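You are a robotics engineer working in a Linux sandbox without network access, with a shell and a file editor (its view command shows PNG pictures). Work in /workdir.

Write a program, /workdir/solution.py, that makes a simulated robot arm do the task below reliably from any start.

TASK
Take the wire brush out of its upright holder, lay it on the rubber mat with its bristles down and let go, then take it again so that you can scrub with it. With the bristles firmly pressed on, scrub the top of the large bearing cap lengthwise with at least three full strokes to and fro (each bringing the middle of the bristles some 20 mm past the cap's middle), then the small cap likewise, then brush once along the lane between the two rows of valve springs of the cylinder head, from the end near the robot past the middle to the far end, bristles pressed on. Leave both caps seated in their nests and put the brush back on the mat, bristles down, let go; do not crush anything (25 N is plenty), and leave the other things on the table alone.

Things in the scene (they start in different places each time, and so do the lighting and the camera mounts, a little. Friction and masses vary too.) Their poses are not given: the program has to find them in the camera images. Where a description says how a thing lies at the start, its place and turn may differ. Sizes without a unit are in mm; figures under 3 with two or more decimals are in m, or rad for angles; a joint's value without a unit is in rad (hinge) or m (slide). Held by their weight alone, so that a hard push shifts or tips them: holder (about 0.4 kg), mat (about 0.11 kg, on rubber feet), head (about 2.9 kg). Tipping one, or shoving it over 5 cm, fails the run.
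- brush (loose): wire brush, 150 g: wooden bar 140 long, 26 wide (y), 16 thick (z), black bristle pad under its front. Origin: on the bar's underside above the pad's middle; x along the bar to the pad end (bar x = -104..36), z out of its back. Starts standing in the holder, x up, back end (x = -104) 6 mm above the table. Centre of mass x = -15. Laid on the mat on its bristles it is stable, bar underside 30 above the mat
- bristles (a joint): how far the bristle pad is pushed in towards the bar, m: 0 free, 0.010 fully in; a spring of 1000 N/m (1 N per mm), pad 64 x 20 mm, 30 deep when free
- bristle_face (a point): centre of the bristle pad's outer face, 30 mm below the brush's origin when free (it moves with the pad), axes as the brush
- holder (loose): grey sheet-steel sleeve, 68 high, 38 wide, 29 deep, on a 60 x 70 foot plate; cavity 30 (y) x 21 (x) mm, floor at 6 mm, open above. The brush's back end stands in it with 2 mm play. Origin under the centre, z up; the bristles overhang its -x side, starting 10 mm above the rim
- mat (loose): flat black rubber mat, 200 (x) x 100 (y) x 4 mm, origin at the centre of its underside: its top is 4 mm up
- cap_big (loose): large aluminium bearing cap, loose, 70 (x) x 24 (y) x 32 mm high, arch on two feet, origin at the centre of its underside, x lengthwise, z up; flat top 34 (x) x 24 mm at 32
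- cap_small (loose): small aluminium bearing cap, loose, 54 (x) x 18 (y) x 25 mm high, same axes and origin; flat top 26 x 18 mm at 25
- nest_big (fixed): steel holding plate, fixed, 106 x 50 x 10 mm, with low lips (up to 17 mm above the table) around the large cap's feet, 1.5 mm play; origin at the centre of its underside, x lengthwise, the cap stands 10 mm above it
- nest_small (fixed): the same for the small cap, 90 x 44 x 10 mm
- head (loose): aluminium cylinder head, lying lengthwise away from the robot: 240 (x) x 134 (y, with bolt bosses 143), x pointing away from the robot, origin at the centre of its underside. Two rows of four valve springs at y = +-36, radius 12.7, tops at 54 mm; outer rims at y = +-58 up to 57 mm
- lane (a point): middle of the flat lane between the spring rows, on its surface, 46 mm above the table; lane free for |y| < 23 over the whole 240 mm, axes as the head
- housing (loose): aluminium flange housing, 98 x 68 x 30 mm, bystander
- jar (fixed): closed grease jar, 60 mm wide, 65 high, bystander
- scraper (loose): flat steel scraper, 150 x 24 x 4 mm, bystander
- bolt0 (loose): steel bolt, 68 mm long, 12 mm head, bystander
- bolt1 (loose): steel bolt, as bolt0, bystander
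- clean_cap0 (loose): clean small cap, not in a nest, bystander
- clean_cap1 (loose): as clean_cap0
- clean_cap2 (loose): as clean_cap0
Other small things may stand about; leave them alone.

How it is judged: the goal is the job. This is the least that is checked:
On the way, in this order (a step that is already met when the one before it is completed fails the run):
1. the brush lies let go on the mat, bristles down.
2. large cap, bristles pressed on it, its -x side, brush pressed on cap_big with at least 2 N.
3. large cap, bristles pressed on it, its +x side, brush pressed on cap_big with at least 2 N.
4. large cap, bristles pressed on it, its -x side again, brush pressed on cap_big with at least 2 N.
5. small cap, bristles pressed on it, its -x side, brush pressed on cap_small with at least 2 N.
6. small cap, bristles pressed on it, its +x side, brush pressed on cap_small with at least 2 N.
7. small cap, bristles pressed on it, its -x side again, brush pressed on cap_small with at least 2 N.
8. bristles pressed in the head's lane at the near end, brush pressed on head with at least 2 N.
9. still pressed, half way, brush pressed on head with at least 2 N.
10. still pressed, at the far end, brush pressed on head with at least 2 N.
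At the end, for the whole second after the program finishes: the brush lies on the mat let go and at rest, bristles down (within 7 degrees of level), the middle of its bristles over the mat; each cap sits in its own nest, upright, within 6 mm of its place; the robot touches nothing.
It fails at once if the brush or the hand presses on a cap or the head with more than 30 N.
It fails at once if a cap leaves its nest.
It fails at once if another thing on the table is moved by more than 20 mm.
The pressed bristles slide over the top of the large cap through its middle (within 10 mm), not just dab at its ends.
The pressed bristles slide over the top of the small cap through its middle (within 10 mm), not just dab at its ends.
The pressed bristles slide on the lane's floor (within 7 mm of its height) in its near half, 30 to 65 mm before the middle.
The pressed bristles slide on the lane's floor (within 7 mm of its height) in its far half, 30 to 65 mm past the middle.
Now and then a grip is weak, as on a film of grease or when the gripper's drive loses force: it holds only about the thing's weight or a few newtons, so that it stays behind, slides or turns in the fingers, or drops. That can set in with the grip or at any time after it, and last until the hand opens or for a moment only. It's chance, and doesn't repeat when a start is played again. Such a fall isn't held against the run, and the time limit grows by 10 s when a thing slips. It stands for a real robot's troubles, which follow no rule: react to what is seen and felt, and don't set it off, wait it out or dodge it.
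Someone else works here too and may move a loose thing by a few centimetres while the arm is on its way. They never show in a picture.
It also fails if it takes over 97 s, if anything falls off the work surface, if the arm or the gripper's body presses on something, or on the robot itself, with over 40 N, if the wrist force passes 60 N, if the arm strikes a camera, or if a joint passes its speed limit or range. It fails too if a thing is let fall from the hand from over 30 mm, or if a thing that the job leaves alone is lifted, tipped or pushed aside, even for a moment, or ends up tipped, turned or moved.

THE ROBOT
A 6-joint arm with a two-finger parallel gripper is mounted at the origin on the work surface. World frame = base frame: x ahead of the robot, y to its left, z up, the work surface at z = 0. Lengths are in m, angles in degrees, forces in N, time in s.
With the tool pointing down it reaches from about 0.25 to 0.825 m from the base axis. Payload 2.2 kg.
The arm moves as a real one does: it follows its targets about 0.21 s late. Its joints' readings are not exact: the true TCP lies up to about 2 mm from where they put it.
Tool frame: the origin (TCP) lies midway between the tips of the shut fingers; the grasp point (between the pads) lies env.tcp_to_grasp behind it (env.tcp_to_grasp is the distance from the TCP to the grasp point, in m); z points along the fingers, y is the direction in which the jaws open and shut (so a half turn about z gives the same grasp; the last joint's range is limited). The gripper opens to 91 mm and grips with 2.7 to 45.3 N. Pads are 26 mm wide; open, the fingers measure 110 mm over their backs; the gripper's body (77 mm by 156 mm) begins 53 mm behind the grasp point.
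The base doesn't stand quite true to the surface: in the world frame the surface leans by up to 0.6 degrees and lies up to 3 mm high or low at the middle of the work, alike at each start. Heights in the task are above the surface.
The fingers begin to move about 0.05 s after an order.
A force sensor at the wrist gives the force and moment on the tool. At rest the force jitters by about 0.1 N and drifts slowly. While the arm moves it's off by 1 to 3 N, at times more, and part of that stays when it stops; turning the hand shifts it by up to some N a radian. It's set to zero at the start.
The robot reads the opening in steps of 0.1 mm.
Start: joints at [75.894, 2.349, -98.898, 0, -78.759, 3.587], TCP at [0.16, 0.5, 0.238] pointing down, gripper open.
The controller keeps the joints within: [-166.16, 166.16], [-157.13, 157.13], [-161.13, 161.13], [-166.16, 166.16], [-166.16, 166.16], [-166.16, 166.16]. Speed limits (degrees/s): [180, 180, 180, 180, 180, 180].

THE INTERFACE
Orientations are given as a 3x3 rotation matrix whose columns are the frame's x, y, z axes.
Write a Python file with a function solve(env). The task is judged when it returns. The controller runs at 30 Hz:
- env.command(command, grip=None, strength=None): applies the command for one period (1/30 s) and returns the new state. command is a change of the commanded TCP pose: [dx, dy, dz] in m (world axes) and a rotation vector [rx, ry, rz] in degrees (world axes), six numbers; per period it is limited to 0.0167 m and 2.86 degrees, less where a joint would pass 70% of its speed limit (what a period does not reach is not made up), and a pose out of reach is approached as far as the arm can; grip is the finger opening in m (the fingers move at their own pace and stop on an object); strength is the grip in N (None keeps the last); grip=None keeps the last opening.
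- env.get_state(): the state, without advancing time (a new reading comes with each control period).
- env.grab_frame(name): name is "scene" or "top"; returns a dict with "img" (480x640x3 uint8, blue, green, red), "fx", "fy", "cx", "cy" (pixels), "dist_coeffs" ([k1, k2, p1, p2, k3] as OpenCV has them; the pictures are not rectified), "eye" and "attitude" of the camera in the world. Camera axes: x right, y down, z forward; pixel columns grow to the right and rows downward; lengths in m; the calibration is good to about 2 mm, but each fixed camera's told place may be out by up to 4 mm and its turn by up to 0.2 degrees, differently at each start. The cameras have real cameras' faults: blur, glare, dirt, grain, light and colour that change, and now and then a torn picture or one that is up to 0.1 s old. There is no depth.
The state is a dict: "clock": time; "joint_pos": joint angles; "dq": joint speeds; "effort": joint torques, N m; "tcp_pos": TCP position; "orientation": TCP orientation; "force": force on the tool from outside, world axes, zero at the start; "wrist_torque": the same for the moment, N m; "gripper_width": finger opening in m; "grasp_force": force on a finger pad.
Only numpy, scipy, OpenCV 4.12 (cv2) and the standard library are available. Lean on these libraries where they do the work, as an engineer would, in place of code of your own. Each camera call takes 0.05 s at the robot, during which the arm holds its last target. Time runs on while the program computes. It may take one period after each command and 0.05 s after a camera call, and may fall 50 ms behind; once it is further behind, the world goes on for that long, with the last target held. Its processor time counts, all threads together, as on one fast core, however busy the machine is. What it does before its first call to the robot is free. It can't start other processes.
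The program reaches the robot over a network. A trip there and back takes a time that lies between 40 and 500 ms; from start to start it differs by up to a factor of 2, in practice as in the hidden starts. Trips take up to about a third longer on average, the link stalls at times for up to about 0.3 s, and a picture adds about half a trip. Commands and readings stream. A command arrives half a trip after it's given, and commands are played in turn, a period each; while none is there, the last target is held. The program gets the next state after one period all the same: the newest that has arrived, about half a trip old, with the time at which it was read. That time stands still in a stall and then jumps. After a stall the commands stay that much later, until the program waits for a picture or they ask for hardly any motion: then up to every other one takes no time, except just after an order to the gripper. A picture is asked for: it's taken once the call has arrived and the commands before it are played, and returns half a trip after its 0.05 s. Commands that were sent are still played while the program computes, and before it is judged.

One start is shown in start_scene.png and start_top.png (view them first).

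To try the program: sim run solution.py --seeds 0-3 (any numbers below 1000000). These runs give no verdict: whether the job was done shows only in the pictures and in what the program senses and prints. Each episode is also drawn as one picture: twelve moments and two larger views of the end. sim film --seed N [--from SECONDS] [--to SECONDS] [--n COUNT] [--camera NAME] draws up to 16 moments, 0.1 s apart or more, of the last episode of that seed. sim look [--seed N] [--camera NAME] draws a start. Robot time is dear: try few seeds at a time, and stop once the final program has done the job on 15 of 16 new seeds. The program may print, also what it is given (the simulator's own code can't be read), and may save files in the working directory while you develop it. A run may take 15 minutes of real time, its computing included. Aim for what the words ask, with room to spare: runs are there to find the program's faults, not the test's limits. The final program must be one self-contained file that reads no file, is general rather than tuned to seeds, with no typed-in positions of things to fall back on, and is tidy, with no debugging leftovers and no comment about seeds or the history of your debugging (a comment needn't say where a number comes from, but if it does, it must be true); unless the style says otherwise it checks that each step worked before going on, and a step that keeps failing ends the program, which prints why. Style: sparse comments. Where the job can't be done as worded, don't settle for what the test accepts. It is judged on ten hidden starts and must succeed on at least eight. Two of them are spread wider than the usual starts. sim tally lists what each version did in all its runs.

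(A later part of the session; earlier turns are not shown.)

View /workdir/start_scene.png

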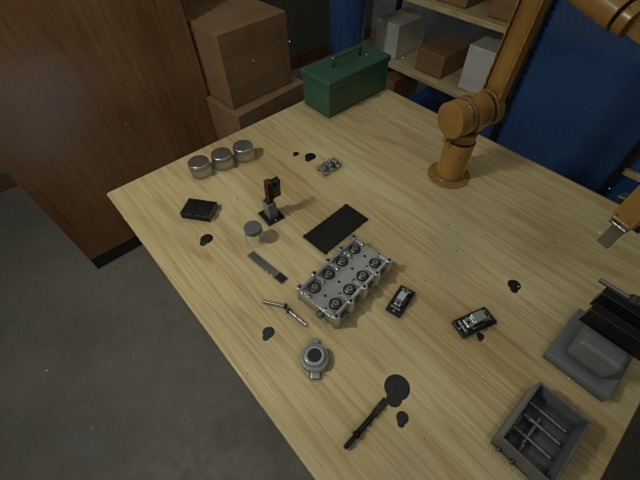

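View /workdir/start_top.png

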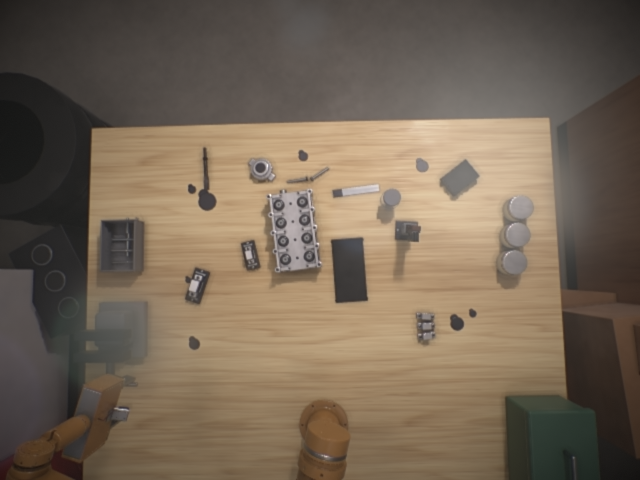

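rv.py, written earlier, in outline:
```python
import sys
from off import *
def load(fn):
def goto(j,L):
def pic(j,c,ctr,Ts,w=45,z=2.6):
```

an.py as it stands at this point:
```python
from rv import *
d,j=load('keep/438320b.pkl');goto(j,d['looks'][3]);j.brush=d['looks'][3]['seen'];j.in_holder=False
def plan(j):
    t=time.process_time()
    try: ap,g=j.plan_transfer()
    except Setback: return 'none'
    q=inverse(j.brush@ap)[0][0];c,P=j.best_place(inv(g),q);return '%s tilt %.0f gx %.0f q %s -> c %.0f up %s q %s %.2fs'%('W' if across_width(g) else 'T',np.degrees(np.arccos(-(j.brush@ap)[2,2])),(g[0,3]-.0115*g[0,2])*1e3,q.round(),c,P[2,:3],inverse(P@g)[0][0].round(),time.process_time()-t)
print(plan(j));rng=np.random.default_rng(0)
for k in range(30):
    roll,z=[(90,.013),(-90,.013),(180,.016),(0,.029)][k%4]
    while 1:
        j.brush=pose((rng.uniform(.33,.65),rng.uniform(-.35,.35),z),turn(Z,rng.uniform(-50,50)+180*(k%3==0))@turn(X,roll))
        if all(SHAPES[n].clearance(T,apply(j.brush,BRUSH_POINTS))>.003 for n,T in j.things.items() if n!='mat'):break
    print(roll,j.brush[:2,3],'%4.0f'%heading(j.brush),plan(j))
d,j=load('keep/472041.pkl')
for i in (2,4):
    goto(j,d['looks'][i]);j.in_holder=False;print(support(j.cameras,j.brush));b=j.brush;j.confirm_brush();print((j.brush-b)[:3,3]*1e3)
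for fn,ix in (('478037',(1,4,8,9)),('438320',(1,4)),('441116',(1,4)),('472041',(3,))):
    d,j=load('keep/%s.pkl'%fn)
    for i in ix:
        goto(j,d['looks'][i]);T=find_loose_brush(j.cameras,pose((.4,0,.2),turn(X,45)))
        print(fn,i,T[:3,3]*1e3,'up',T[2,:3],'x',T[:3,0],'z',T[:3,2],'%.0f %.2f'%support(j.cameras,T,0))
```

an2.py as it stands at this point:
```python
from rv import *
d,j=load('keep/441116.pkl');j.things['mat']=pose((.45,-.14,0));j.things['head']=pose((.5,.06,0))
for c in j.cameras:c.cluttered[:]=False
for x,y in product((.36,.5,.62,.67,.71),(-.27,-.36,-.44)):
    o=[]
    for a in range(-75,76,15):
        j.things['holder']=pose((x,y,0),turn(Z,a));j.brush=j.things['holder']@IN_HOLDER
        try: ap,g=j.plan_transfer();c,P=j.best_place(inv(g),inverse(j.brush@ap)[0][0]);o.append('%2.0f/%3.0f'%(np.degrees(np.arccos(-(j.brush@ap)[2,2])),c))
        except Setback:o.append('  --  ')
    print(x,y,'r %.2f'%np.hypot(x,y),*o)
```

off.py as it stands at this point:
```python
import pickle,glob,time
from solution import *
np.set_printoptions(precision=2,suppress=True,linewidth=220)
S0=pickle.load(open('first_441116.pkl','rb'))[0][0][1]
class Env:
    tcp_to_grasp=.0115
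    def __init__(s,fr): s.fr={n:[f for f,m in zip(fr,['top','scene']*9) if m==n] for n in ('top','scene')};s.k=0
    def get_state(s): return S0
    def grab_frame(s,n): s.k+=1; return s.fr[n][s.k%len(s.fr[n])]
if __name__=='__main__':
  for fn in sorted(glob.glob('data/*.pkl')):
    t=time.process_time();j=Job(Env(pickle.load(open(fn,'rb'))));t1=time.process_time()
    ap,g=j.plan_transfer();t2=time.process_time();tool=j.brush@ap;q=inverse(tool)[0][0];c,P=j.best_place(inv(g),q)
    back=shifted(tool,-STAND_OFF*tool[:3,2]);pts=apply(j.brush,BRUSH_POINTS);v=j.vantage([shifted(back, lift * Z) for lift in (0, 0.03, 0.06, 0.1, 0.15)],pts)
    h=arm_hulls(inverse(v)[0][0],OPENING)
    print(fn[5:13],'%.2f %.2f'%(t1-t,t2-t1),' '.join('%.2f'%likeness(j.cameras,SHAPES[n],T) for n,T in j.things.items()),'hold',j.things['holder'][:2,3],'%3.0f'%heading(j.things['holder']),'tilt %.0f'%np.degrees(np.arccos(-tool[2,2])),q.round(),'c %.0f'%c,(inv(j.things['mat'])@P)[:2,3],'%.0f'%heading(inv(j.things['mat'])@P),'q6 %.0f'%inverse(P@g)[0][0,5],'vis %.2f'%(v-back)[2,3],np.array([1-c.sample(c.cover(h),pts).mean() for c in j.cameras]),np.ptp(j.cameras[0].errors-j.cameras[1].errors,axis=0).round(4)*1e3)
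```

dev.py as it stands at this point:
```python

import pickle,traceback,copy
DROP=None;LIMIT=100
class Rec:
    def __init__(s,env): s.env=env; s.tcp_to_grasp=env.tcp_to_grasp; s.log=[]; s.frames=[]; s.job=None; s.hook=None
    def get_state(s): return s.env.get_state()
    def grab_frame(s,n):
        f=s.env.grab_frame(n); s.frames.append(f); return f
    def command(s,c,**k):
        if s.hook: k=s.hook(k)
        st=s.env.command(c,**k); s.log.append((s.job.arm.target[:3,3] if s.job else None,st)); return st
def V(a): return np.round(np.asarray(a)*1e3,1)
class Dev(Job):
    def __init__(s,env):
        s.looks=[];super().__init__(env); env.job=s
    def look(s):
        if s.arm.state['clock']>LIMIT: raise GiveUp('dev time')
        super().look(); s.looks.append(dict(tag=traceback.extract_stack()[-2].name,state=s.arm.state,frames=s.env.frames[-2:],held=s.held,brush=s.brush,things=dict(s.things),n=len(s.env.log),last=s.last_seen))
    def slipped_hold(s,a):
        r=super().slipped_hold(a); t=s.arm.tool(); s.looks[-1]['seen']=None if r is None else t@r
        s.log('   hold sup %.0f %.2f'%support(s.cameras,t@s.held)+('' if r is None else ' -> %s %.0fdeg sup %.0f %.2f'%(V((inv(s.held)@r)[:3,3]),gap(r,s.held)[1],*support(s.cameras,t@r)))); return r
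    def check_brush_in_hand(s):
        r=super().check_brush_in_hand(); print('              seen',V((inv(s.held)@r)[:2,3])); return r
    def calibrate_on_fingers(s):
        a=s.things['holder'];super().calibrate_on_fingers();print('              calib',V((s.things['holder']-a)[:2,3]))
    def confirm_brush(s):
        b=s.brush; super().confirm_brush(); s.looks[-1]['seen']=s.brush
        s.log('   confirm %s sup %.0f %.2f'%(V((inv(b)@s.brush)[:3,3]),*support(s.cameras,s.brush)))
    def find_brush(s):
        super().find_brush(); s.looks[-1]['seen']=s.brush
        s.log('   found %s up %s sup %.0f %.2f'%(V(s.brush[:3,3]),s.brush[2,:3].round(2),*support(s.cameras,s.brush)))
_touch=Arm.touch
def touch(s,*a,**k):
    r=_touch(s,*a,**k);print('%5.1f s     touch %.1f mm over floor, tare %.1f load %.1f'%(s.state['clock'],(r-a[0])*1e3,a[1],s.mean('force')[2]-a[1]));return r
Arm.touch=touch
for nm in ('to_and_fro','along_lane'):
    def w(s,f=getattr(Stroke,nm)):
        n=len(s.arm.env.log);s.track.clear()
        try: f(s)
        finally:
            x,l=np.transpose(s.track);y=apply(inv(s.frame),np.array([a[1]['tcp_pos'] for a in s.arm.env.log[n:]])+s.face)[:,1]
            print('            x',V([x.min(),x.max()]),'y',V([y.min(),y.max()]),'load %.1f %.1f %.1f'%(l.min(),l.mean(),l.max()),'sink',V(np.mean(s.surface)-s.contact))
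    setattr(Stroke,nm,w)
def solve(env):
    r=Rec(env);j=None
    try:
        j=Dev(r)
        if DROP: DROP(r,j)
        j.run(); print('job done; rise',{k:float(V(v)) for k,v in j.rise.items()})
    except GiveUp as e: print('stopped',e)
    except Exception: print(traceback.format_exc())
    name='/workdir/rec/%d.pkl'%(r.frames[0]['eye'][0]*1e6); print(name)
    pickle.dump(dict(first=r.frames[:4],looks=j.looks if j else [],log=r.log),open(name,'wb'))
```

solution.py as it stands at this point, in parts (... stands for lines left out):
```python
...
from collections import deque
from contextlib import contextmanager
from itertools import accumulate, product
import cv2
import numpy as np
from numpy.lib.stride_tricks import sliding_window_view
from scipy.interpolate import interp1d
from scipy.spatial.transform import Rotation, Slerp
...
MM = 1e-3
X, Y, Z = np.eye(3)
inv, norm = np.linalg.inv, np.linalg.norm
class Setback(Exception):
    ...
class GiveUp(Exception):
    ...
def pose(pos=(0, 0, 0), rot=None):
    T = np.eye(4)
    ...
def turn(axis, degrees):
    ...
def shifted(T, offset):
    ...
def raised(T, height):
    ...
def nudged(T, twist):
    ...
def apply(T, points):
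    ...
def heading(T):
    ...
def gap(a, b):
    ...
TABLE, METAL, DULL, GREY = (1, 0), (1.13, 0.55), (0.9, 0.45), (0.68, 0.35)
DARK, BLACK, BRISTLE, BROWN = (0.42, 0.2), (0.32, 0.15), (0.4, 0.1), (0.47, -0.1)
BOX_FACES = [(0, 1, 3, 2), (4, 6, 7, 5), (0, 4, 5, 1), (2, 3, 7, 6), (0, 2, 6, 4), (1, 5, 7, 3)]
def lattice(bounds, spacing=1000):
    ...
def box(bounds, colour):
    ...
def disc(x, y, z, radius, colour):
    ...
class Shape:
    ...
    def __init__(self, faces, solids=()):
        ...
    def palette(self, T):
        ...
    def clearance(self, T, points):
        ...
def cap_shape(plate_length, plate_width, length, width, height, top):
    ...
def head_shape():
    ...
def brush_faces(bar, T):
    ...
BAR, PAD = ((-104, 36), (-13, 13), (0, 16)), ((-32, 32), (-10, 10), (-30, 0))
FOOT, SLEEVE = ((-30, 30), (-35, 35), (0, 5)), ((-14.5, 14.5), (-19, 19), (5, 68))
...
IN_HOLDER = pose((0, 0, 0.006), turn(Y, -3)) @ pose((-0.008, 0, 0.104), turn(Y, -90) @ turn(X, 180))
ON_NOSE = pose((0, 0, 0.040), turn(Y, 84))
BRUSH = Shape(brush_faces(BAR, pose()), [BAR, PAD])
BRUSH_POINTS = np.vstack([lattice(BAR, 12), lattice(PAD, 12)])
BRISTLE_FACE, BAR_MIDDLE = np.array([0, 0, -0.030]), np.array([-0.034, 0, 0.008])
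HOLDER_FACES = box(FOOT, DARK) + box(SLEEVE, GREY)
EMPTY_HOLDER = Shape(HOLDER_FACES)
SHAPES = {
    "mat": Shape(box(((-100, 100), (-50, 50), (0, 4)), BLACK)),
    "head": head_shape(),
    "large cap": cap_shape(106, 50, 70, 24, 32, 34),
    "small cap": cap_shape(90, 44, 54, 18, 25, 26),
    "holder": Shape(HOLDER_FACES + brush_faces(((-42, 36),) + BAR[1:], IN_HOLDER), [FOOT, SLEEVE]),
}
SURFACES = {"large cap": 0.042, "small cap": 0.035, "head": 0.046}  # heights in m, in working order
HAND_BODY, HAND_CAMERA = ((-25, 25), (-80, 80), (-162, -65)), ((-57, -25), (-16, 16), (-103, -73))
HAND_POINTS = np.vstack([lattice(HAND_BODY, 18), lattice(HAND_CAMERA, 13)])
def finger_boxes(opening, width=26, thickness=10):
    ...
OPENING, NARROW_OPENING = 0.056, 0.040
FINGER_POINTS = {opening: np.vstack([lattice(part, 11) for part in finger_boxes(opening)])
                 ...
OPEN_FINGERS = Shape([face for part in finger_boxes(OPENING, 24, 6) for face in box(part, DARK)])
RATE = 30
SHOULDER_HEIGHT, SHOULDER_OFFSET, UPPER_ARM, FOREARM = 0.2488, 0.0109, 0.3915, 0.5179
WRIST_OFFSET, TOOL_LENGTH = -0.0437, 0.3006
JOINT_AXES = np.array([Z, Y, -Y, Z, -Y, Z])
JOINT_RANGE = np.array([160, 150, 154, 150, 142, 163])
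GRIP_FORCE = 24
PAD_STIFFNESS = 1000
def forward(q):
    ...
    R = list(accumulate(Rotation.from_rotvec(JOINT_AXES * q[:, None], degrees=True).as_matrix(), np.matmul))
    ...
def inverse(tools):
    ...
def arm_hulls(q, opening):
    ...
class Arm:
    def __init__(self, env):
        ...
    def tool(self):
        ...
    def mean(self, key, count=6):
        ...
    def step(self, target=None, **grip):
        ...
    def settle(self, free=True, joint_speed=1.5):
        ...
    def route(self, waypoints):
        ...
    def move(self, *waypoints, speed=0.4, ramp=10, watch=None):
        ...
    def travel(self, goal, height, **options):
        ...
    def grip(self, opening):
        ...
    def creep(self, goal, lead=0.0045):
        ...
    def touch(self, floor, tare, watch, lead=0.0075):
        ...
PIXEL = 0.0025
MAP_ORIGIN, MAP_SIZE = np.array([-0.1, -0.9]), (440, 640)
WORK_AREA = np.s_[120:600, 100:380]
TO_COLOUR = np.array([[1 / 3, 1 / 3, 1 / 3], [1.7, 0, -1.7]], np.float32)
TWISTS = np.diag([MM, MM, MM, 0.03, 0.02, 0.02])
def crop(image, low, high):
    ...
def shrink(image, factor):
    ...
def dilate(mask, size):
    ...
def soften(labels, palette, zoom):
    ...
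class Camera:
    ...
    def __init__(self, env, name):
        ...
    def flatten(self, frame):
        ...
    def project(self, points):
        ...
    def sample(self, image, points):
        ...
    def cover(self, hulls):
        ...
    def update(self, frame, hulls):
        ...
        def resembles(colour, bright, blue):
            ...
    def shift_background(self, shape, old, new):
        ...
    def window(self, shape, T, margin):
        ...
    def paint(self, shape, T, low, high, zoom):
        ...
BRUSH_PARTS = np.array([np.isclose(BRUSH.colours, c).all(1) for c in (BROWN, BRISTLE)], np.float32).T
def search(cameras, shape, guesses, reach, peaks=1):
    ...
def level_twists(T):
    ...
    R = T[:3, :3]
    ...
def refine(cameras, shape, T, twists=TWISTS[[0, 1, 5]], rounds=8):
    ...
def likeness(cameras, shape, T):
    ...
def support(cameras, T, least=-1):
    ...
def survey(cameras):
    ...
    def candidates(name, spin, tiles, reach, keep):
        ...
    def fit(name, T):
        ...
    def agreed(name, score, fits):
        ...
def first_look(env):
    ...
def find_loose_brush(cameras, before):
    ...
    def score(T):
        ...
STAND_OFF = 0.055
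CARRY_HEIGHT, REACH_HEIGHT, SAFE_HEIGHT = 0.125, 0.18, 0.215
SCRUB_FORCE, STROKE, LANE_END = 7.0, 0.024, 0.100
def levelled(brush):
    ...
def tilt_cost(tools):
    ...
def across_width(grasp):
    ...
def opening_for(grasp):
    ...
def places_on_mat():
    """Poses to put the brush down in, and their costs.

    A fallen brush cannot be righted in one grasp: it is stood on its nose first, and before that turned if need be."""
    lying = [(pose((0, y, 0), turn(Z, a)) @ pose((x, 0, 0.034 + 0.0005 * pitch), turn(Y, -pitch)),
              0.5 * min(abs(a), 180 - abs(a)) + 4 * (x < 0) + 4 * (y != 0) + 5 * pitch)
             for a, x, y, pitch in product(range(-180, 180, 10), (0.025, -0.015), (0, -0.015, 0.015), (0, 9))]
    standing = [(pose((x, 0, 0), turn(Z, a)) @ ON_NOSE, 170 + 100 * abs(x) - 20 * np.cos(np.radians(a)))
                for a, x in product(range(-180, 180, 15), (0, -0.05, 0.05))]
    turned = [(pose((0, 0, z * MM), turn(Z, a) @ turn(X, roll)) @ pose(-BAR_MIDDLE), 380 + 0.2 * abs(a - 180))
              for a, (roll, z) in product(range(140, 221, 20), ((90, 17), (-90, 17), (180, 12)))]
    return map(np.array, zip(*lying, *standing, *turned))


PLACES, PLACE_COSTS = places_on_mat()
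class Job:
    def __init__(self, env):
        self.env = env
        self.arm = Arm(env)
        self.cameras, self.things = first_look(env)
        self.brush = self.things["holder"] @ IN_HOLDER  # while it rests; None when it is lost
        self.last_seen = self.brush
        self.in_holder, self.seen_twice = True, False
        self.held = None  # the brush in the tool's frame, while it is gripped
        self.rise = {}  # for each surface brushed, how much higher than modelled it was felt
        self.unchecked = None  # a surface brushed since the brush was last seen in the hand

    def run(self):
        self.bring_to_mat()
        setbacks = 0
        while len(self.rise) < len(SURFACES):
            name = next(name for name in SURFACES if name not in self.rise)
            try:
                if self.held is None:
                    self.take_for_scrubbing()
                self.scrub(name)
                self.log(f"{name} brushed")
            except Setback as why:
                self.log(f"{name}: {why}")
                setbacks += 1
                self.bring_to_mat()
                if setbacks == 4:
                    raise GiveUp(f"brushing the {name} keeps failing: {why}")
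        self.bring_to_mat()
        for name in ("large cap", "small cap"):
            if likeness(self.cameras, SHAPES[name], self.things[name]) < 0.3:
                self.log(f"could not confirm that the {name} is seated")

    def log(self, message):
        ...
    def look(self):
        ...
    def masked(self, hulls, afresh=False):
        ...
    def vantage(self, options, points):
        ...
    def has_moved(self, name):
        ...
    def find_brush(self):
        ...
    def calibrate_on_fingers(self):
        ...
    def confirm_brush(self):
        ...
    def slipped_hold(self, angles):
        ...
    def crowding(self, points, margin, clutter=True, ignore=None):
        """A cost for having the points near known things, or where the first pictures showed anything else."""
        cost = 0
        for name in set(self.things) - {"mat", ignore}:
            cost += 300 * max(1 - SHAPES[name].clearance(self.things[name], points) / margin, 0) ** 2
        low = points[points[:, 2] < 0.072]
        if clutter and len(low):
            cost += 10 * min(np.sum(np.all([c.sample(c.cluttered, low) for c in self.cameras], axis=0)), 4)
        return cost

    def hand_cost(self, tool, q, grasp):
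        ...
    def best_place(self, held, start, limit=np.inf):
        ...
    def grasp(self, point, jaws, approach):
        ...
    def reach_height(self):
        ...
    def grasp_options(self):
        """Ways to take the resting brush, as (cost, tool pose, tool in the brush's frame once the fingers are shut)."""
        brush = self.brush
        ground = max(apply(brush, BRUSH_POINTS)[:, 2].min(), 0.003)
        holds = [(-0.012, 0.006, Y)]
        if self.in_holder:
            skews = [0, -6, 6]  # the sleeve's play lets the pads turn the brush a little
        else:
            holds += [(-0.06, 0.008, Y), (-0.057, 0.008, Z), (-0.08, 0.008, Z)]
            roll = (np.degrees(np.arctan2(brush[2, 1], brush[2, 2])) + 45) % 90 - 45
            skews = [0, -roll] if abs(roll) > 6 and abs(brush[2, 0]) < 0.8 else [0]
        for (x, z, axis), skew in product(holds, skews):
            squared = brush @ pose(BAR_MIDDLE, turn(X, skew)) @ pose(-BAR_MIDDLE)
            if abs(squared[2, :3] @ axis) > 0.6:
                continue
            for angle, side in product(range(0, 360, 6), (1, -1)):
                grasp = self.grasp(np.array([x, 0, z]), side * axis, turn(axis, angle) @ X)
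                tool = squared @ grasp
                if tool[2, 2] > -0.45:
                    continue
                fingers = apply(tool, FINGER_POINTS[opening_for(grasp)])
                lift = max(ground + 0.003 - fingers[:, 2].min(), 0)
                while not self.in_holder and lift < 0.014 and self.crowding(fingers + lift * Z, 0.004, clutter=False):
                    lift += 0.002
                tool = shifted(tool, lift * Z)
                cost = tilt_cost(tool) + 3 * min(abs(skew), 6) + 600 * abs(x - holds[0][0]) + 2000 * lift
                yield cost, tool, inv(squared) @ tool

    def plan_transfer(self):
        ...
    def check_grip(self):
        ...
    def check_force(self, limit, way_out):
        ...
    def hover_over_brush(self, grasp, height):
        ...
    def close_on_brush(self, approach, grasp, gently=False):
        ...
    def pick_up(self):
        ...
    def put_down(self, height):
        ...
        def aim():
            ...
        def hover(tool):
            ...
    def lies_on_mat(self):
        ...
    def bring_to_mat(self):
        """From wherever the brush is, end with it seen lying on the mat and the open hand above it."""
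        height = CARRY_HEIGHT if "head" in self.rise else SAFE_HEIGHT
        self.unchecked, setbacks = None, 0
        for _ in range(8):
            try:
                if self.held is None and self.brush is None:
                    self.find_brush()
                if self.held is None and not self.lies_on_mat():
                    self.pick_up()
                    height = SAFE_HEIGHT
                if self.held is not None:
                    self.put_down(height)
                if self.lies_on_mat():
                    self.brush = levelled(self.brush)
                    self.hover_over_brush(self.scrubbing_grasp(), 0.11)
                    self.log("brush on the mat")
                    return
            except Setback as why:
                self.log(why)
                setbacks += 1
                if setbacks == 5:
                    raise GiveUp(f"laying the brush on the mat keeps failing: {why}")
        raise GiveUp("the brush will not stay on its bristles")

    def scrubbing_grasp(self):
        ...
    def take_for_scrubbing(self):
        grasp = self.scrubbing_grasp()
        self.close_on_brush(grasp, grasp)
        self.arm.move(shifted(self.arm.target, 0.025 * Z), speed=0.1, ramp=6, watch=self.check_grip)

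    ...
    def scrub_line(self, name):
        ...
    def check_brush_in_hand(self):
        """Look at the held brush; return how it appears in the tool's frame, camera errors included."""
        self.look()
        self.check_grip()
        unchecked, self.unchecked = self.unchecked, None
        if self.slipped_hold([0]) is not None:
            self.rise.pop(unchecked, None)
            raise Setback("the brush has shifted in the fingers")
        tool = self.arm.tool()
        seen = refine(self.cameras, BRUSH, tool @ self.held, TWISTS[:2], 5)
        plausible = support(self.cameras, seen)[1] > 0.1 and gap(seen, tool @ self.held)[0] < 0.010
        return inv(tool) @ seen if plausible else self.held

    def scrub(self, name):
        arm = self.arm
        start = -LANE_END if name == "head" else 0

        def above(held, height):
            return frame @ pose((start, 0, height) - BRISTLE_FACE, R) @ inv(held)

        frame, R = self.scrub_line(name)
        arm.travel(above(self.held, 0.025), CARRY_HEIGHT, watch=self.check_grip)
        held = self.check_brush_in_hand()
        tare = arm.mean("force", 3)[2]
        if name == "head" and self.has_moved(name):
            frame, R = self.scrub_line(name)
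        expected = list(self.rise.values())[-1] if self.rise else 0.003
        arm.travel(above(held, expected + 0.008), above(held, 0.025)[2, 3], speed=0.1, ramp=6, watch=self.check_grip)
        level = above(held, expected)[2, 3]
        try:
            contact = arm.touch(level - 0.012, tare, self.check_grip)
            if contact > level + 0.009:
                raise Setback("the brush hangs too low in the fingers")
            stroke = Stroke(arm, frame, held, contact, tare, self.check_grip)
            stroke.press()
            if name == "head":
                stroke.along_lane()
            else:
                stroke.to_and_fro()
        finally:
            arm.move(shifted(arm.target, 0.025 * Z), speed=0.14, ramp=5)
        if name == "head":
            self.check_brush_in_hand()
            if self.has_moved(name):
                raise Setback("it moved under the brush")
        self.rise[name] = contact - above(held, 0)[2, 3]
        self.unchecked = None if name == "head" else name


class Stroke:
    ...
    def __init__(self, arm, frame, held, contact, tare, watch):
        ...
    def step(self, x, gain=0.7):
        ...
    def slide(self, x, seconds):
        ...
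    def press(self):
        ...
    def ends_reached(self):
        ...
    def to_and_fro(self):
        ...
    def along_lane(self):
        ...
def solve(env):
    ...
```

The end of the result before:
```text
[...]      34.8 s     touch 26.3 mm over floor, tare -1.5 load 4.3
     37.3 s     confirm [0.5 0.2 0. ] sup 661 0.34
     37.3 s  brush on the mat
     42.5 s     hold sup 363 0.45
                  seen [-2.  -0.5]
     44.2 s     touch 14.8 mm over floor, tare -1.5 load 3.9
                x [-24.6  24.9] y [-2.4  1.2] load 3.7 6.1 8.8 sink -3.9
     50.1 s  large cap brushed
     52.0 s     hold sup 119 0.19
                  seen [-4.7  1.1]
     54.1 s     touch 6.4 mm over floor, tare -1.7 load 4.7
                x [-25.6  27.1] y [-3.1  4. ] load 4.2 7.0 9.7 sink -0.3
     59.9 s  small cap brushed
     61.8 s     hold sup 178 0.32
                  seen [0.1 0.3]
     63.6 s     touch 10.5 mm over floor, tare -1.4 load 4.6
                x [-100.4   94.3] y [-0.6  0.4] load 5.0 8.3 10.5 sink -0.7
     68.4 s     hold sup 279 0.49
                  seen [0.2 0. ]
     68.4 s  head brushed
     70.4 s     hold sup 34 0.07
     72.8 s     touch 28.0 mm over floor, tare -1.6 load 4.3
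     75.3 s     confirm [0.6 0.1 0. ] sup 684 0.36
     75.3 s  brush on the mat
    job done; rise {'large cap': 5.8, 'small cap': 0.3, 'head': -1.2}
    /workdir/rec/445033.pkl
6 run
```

```bash
cd /workdir; python3 - <<'E'
s=open('solution.py').read()
def rep(a,b,n=1):
    global s
    assert s.count(a)==n,(a,s.count(a)); s=s.replace(a,b)
rep('''            skews = [0, -6, 6]''','''            holds += [(0.0, 0.006, Y)]
            skews = [0, -6, 6]''')
rep("(0, -0.015, 0.015), (0, 9))]","(0, -0.015, 0.015), (0, 8, 16))]")
open('solution.py','w').write(s)
import pickle,numpy as np
d=pickle.load(open('rec/445033.pkl','rb'))
for a,b in ((25.3,29.6),(43.8,50.2)):
    for T,s in [l for l in d['log'] if a<l[1]['clock']<b][::6]: print('%.1f'%s['clock'],(s['tcp_pos']*1e3).round(1),s['force'].round(1),'%.1f %.1f'%(s['gripper_width']*1e3,s['grasp_force']))
    print()
E
export OMP_NUM_THREADS=1 OPENBLAS_NUM_THREADS=1; sed -i 's/(.36,.5,.62,.67,.71)/(.62,.67,.71)/' an2.py; python3 an2.py; cat solution.py dev.py > t1.py; sim run t1.py --seeds 105 | grep -v "hold sup\|drawn\|seen"
```

```text
25.3 [331.5 317.5  73.1] [ 0.  -0.8 -1.4] 25.9 24.0
25.5 [331.7 317.7  69.8] [-0.6 -0.6  2.7] 25.9 24.0
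25.7 [331.7 317.7  69.1] [-0.  -0.7  3.1] 25.9 24.0
25.9 [331.7 317.7  69.1] [-0.1 -0.7  3.1] 25.9 24.0
26.1 [331.9 317.5  69.1] [-0.8  0.2  3. ] 25.9 24.0
26.3 [331.7 316.7  68.5] [0.5 0.6 3. ] 25.9 24.0
26.5 [331.9 316.7  68.1] [-0.1  0.5  3.2] 25.9 24.0
26.7 [331.9 316.7  67.2] [0.  0.4 3.1] 25.9 24.0
26.9 [331.9 316.7  66.7] [0.1 0.5 3.3] 25.9 24.0
27.1 [331.9 316.7  66.3] [0.2 0.5 3.3] 25.9 24.0
27.3 [331.9 316.7  66. ] [0.1 0.5 3.4] 25.9 24.0
27.5 [331.9 316.7  65.6] [0.1 0.4 3.3] 25.9 24.0
27.7 [331.9 316.7  65.3] [0.2 0.3 3.4] 25.9 24.0
27.9 [331.9 316.7  65. ] [0.2 0.1 3.3] 25.9 24.0
28.1 [331.8 316.8  64.7] [ 0.6 -0.4  3.3] 25.9 24.0
28.3 [331.8 316.8  64.4] [ 0.5 -0.5  3.5] 25.9 24.0
28.5 [331.6 316.6  63.8] [1.  0.2 3.2] 25.8 24.0
28.7 [323.9 314.   61.8] [ 1.6 -0.6  4.1] 25.8 24.0
28.9 [310.  312.1  62.8] [ 0.9 -0.5  3.5] 25.8 24.0
29.1 [306.4 312.6  65.5] [ 0.6 -0.1  0.1] 25.8 24.0
29.3 [302.  308.5  76.3] [ 0.2 -0.6 -1.9] 25.8 24.0
29.5 [303.5 310.3  95.1] [ 0.2  0.2 -1.8] 25.8 24.0

43.8 [331.9 317.3  71.7] [-0.2 -0.2  0.3] 25.9 24.0
44.0 [332.2 317.3  69.8] [-0.4 -0.4  2.2] 25.9 24.0
44.2 [332.2 317.3  69. ] [-0.3 -0.4  2.8] 25.9 24.0
44.4 [332.2 317.3  69. ] [-0.2 -0.4  2.9] 25.9 24.0
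44.6 [332.2 317.3  68.8] [0.2 0.1 3.2] 25.9 24.0
44.8 [332.1 317.1  67.2] [0.3 0.7 3.4] 25.9 24.0
45.0 [332.1 316.8  66.6] [0.6 0.9 3.5] 25.9 24.0
45.2 [326.7 313.3  63.8] [ 1.7 -0.2  4. ] 25.9 24.0
45.4 [313.  311.5  64.8] [ 1.5 -0.2  2.4] 25.9 24.0
45.6 [307.7 311.5  65.2] [ 0.7 -0.7  2.4] 25.9 24.0
45.8 [317.1 313.8  63.8] [-1.8 -0.3  3.8] 25.9 24.0
46.0 [341.6 319.8  64.4] [-0.4 -0.8  3.5] 25.9 24.0
46.2 [355.5 322.4  64.2] [-0.1 -0.5  4. ] 25.9 24.0
46.4 [354.5 322.5  65.6] [ 2.6 -0.1  2.6] 25.9 24.0
46.6 [333.4 317.3  64.9] [1.5 0.8 3.6] 25.9 24.0
46.8 [314.  313.6  64.3] [ 1.8 -0.1  3.3] 25.9 24.0
47.0 [308.3 312.5  63.9] [ 0.8 -0.3  3.4] 25.9 24.0
47.2 [317.3 313.6  61.5] [-1.7 -1.   6.3] 25.9 24.0
47.4 [337.4 318.2  61.5] [-1.6 -0.6  6.5] 25.9 24.0
47.6 [351.2 321.2  61.3] [-1.2 -0.3  7. ] 25.9 24.0
47.8 [351.2 321.7  62.7] [ 2.9 -0.4  5.6] 25.9 24.0
48.0 [334.7 318.   63.5] [1.9 0.4 4.8] 25.9 24.0
48.2 [313.8 313.2  63.3] [1.  0.5 4. ] 25.9 24.0
48.4 [308.5 312.   63.2] [ 1.1 -0.   4.3] 25.9 24.0
48.5 [310.2 311.4  61.4] [-2.6 -0.6  6.2] 25.9 24.0
48.8 [334.6 316.9  60.9] [-1.5 -0.6  7. ] 25.9 24.0
49.0 [348.9 320.3  60.9] [-1.4 -0.4  7.3] 25.9 24.0
49.2 [351.3 320.9  61.1] [-1.1 -1.4  6.2] 25.9 24.0
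49.4 [338.9 318.9  63.2] [0.7 0.3 4.9] 25.9 24.0
49.6 [317.7 314.2  63.3] [ 1.4 -0.7  4.3] 25.9 24.0
49.8 [307.  311.8  63.3] [ 1.1 -0.2  3.9] 25.9 24.0
50.0 [305.2 311.4  64.4] [ 1.3 -0.5  2.2] 25.9 24.0

0.62 -0.27 r 0.68 45/ 15 45/ 16 39/ 21 33/ 38 33/ 38 39/ 22 45/ 16 45/ 16 45/ 16 45/ 15 45/ 15
0.62 -0.36 r 0.72 39/ 21 27/ 34 27/ 44 27/ 45 27/ 45 33/ 28 39/ 21 45/ 16 45/ 15 45/ 15 45/ 15
0.62 -0.44 r 0.76 21/ 40 21/ 41 15/ 90 15/ 90 21/ 41 21/ 41 27/ 34 45/ 15 45/ 15 45/ 15 45/ 15
0.67 -0.27 r 0.72 39/ 20 33/ 27 27/ 34 27/ 44 27/ 45 27/ 45 33/ 28 45/ 16 45/ 16 45/ 15 45/ 15
0.67 -0.36 r 0.76 27/ 33 21/ 40 21/ 41 15/ 90 15/ 91 21/ 41 27/ 34 33/ 27 45/ 15 45/ 15 45/ 15
0.67 -0.44 r 0.80  9/ 84  9/ 85  9/ 85  9/127  9/ 86  9/ 85 21/ 40 21/ 40 45/ 15 45/ 15 45/ 15
0.71 -0.27 r 0.76 27/ 33 21/ 40 21/ 41 15/ 90 15/ 90 21/ 41 21/ 41 27/ 34 45/ 15 45/ 15 45/ 15
0.71 -0.36 r 0.80 21/ 40  9/ 85  9/ 85  9/127  9/127  9/ 86  9/ 85 21/ 40 39/ 20 45/ 15 45/ 15
0.71 -0.44 r 0.84  3/122  3/123  3/123 33/424  3/124  3/123  9/ 85  9/ 84 39/ 20 45/ 15 45/ 15
seed 105: ran (58.32 s, 2.56 s of it while the program computed)
  peaks (forces smoothed over 0.04 s; joint_speed as a share of its limit): {'wrist_N': 9.38, 'joint_speed': 0.45}; upsets: ['mat was moved 29 mm at 4.9 s']
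  printed:
                  calib [-0.1 -1.6]
      6.8 s     confirm [-0.   1.7  0. ] sup -616 -0.38
     13.7 s  the mat has moved by 31 mm
     16.1 s     touch 35.6 mm over floor, tare -2.8 load 4.8
     19.2 s     confirm [0.3 0.5 0. ] sup 582 0.29
     19.2 s  brush on the mat
     26.3 s     touch 15.3 mm over floor, tare -1.4 load 4.7
                x [-26.2  27.4] y [-2.8  2. ] load 4.0 6.9 10.0 sink -0.6
     32.2 s  large cap brushed
     36.1 s     touch 10.3 mm over floor, tare -1.5 load 4.9
                x [-26.1  24.4] y [-2.7  3.3] load 5.0 6.9 9.0 sink 0.2
     41.5 s  small cap brushed
     45.4 s     touch 10.8 mm over floor, tare -1.6 load 4.8
                x [-100.2   94.5] y [-0.8  0.4] load 5.0 8.3 10.8 sink -0.8
     50.2 s  head brushed
     54.4 s     touch 32.1 mm over floor, tare -1.6 load 5.1
     56.9 s     confirm [0.2 0.  0. ] sup 737 0.38
     56.9 s  brush on the mat
    job done; rise {'large cap': 6.3, 'small cap': 4.5, 'head': 3.4}
    /workdir/rec/445033.pkl
1 run
```

```bash
cd /workdir; python3 - <<'E'
s=open('solution.py').read()
def rep(a,b,n=1):
    global s
    assert s.count(a)==n,(a,s.count(a)); s=s.replace(a,b)
rep('''        self.rise = {}  # for each surface brushed, how much higher than modelled it was felt
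''','''        self.rise = None  # how much higher than modelled the first contact with this grasp was
        self.to_do = list(SURFACES)
''')
rep('''        while len(self.rise) < len(SURFACES):
            name = next(name for name in SURFACES if name not in self.rise)
''','''        while self.to_do:
            name = self.to_do[0]
''')
rep('''                self.log(f"{name} brushed")''','''                self.log(f"{self.to_do.pop(0)} brushed")''')
rep('''CARRY_HEIGHT if "head" in self.rise else SAFE_HEIGHT''','''SAFE_HEIGHT if self.to_do else CARRY_HEIGHT''')
rep('''            self.rise.pop(unchecked, None)
''','''            if unchecked:
                self.to_do.insert(0, unchecked)
''')
rep("expected = list(self.rise.values())[-1] if self.rise else 0.003","expected = 0.004 if self.rise is None else self.rise")
rep("arm.touch(level - 0.012,","arm.touch(level - 0.011,")
rep("contact > level + 0.009","contact > level + 0.011")
rep("        self.rise[name] = contact - above(held, 0)[2, 3]\n","        if self.rise is None:\n            self.rise = contact - above(held, 0)[2, 3]\n")
rep("        self.close_on_brush(grasp, grasp)\n","        self.close_on_brush(grasp, grasp)\n        self.rise = None\n")
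rep("cost += 10 * min(np.sum(np.all([c.sample(c.cluttered, low) for c in self.cameras], axis=0)), 4)","cost += 30 * min(np.sum(np.all([c.sample(c.cluttered, low) for c in self.cameras], axis=0)), 4)")
open('solution.py','w').write(s)
E
sed -i "s/print('job done; rise',{k:float(V(v)) for k,v in j.rise.items()})/print('job done; rise',V(j.rise))/" dev.py
cat > an.py <<'E'
from rv import *
it=[]
for fn in sorted(glob.glob('data/*.pkl')):
    j=Job(Env(pickle.load(open(fn,'rb'))));ap,g=j.plan_transfer();c,P=j.best_place(inv(g),inverse(j.brush@ap)[0][0])
    xs,ys=np.meshgrid(np.arange(.28,.82,.002),np.arange(-.48,.02,.002));cam=j.cameras[0]
    pts=lambda z:np.c_[xs.ravel(),ys.ravel(),np.full(xs.size,z)]
    im=cam.sample(cam.image[...,0],pts(.055)).reshape(xs.shape)*170;im=np.dstack([im]*3).clip(0,255).astype('B')
    occ=np.all([k.sample(k.cluttered,pts(.055)) for k in j.cameras],0).reshape(xs.shape);im[occ,2]=255
    for p in apply(P@g,HAND_POINTS):
        if p[2]<.072: cv2.circle(im,(int((p[0]-.28)/.002),int((p[1]+.48)/.002)),1,(0,255,0),-1)
    cv2.putText(im,'%.0f'%c,(3,15),0,.5,(255,0,0),2);it.append(im)
sheet(it,per=5)
E
export OMP_NUM_THREADS=1 OPENBLAS_NUM_THREADS=1; python3 an.py
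```

View /workdir/t.png

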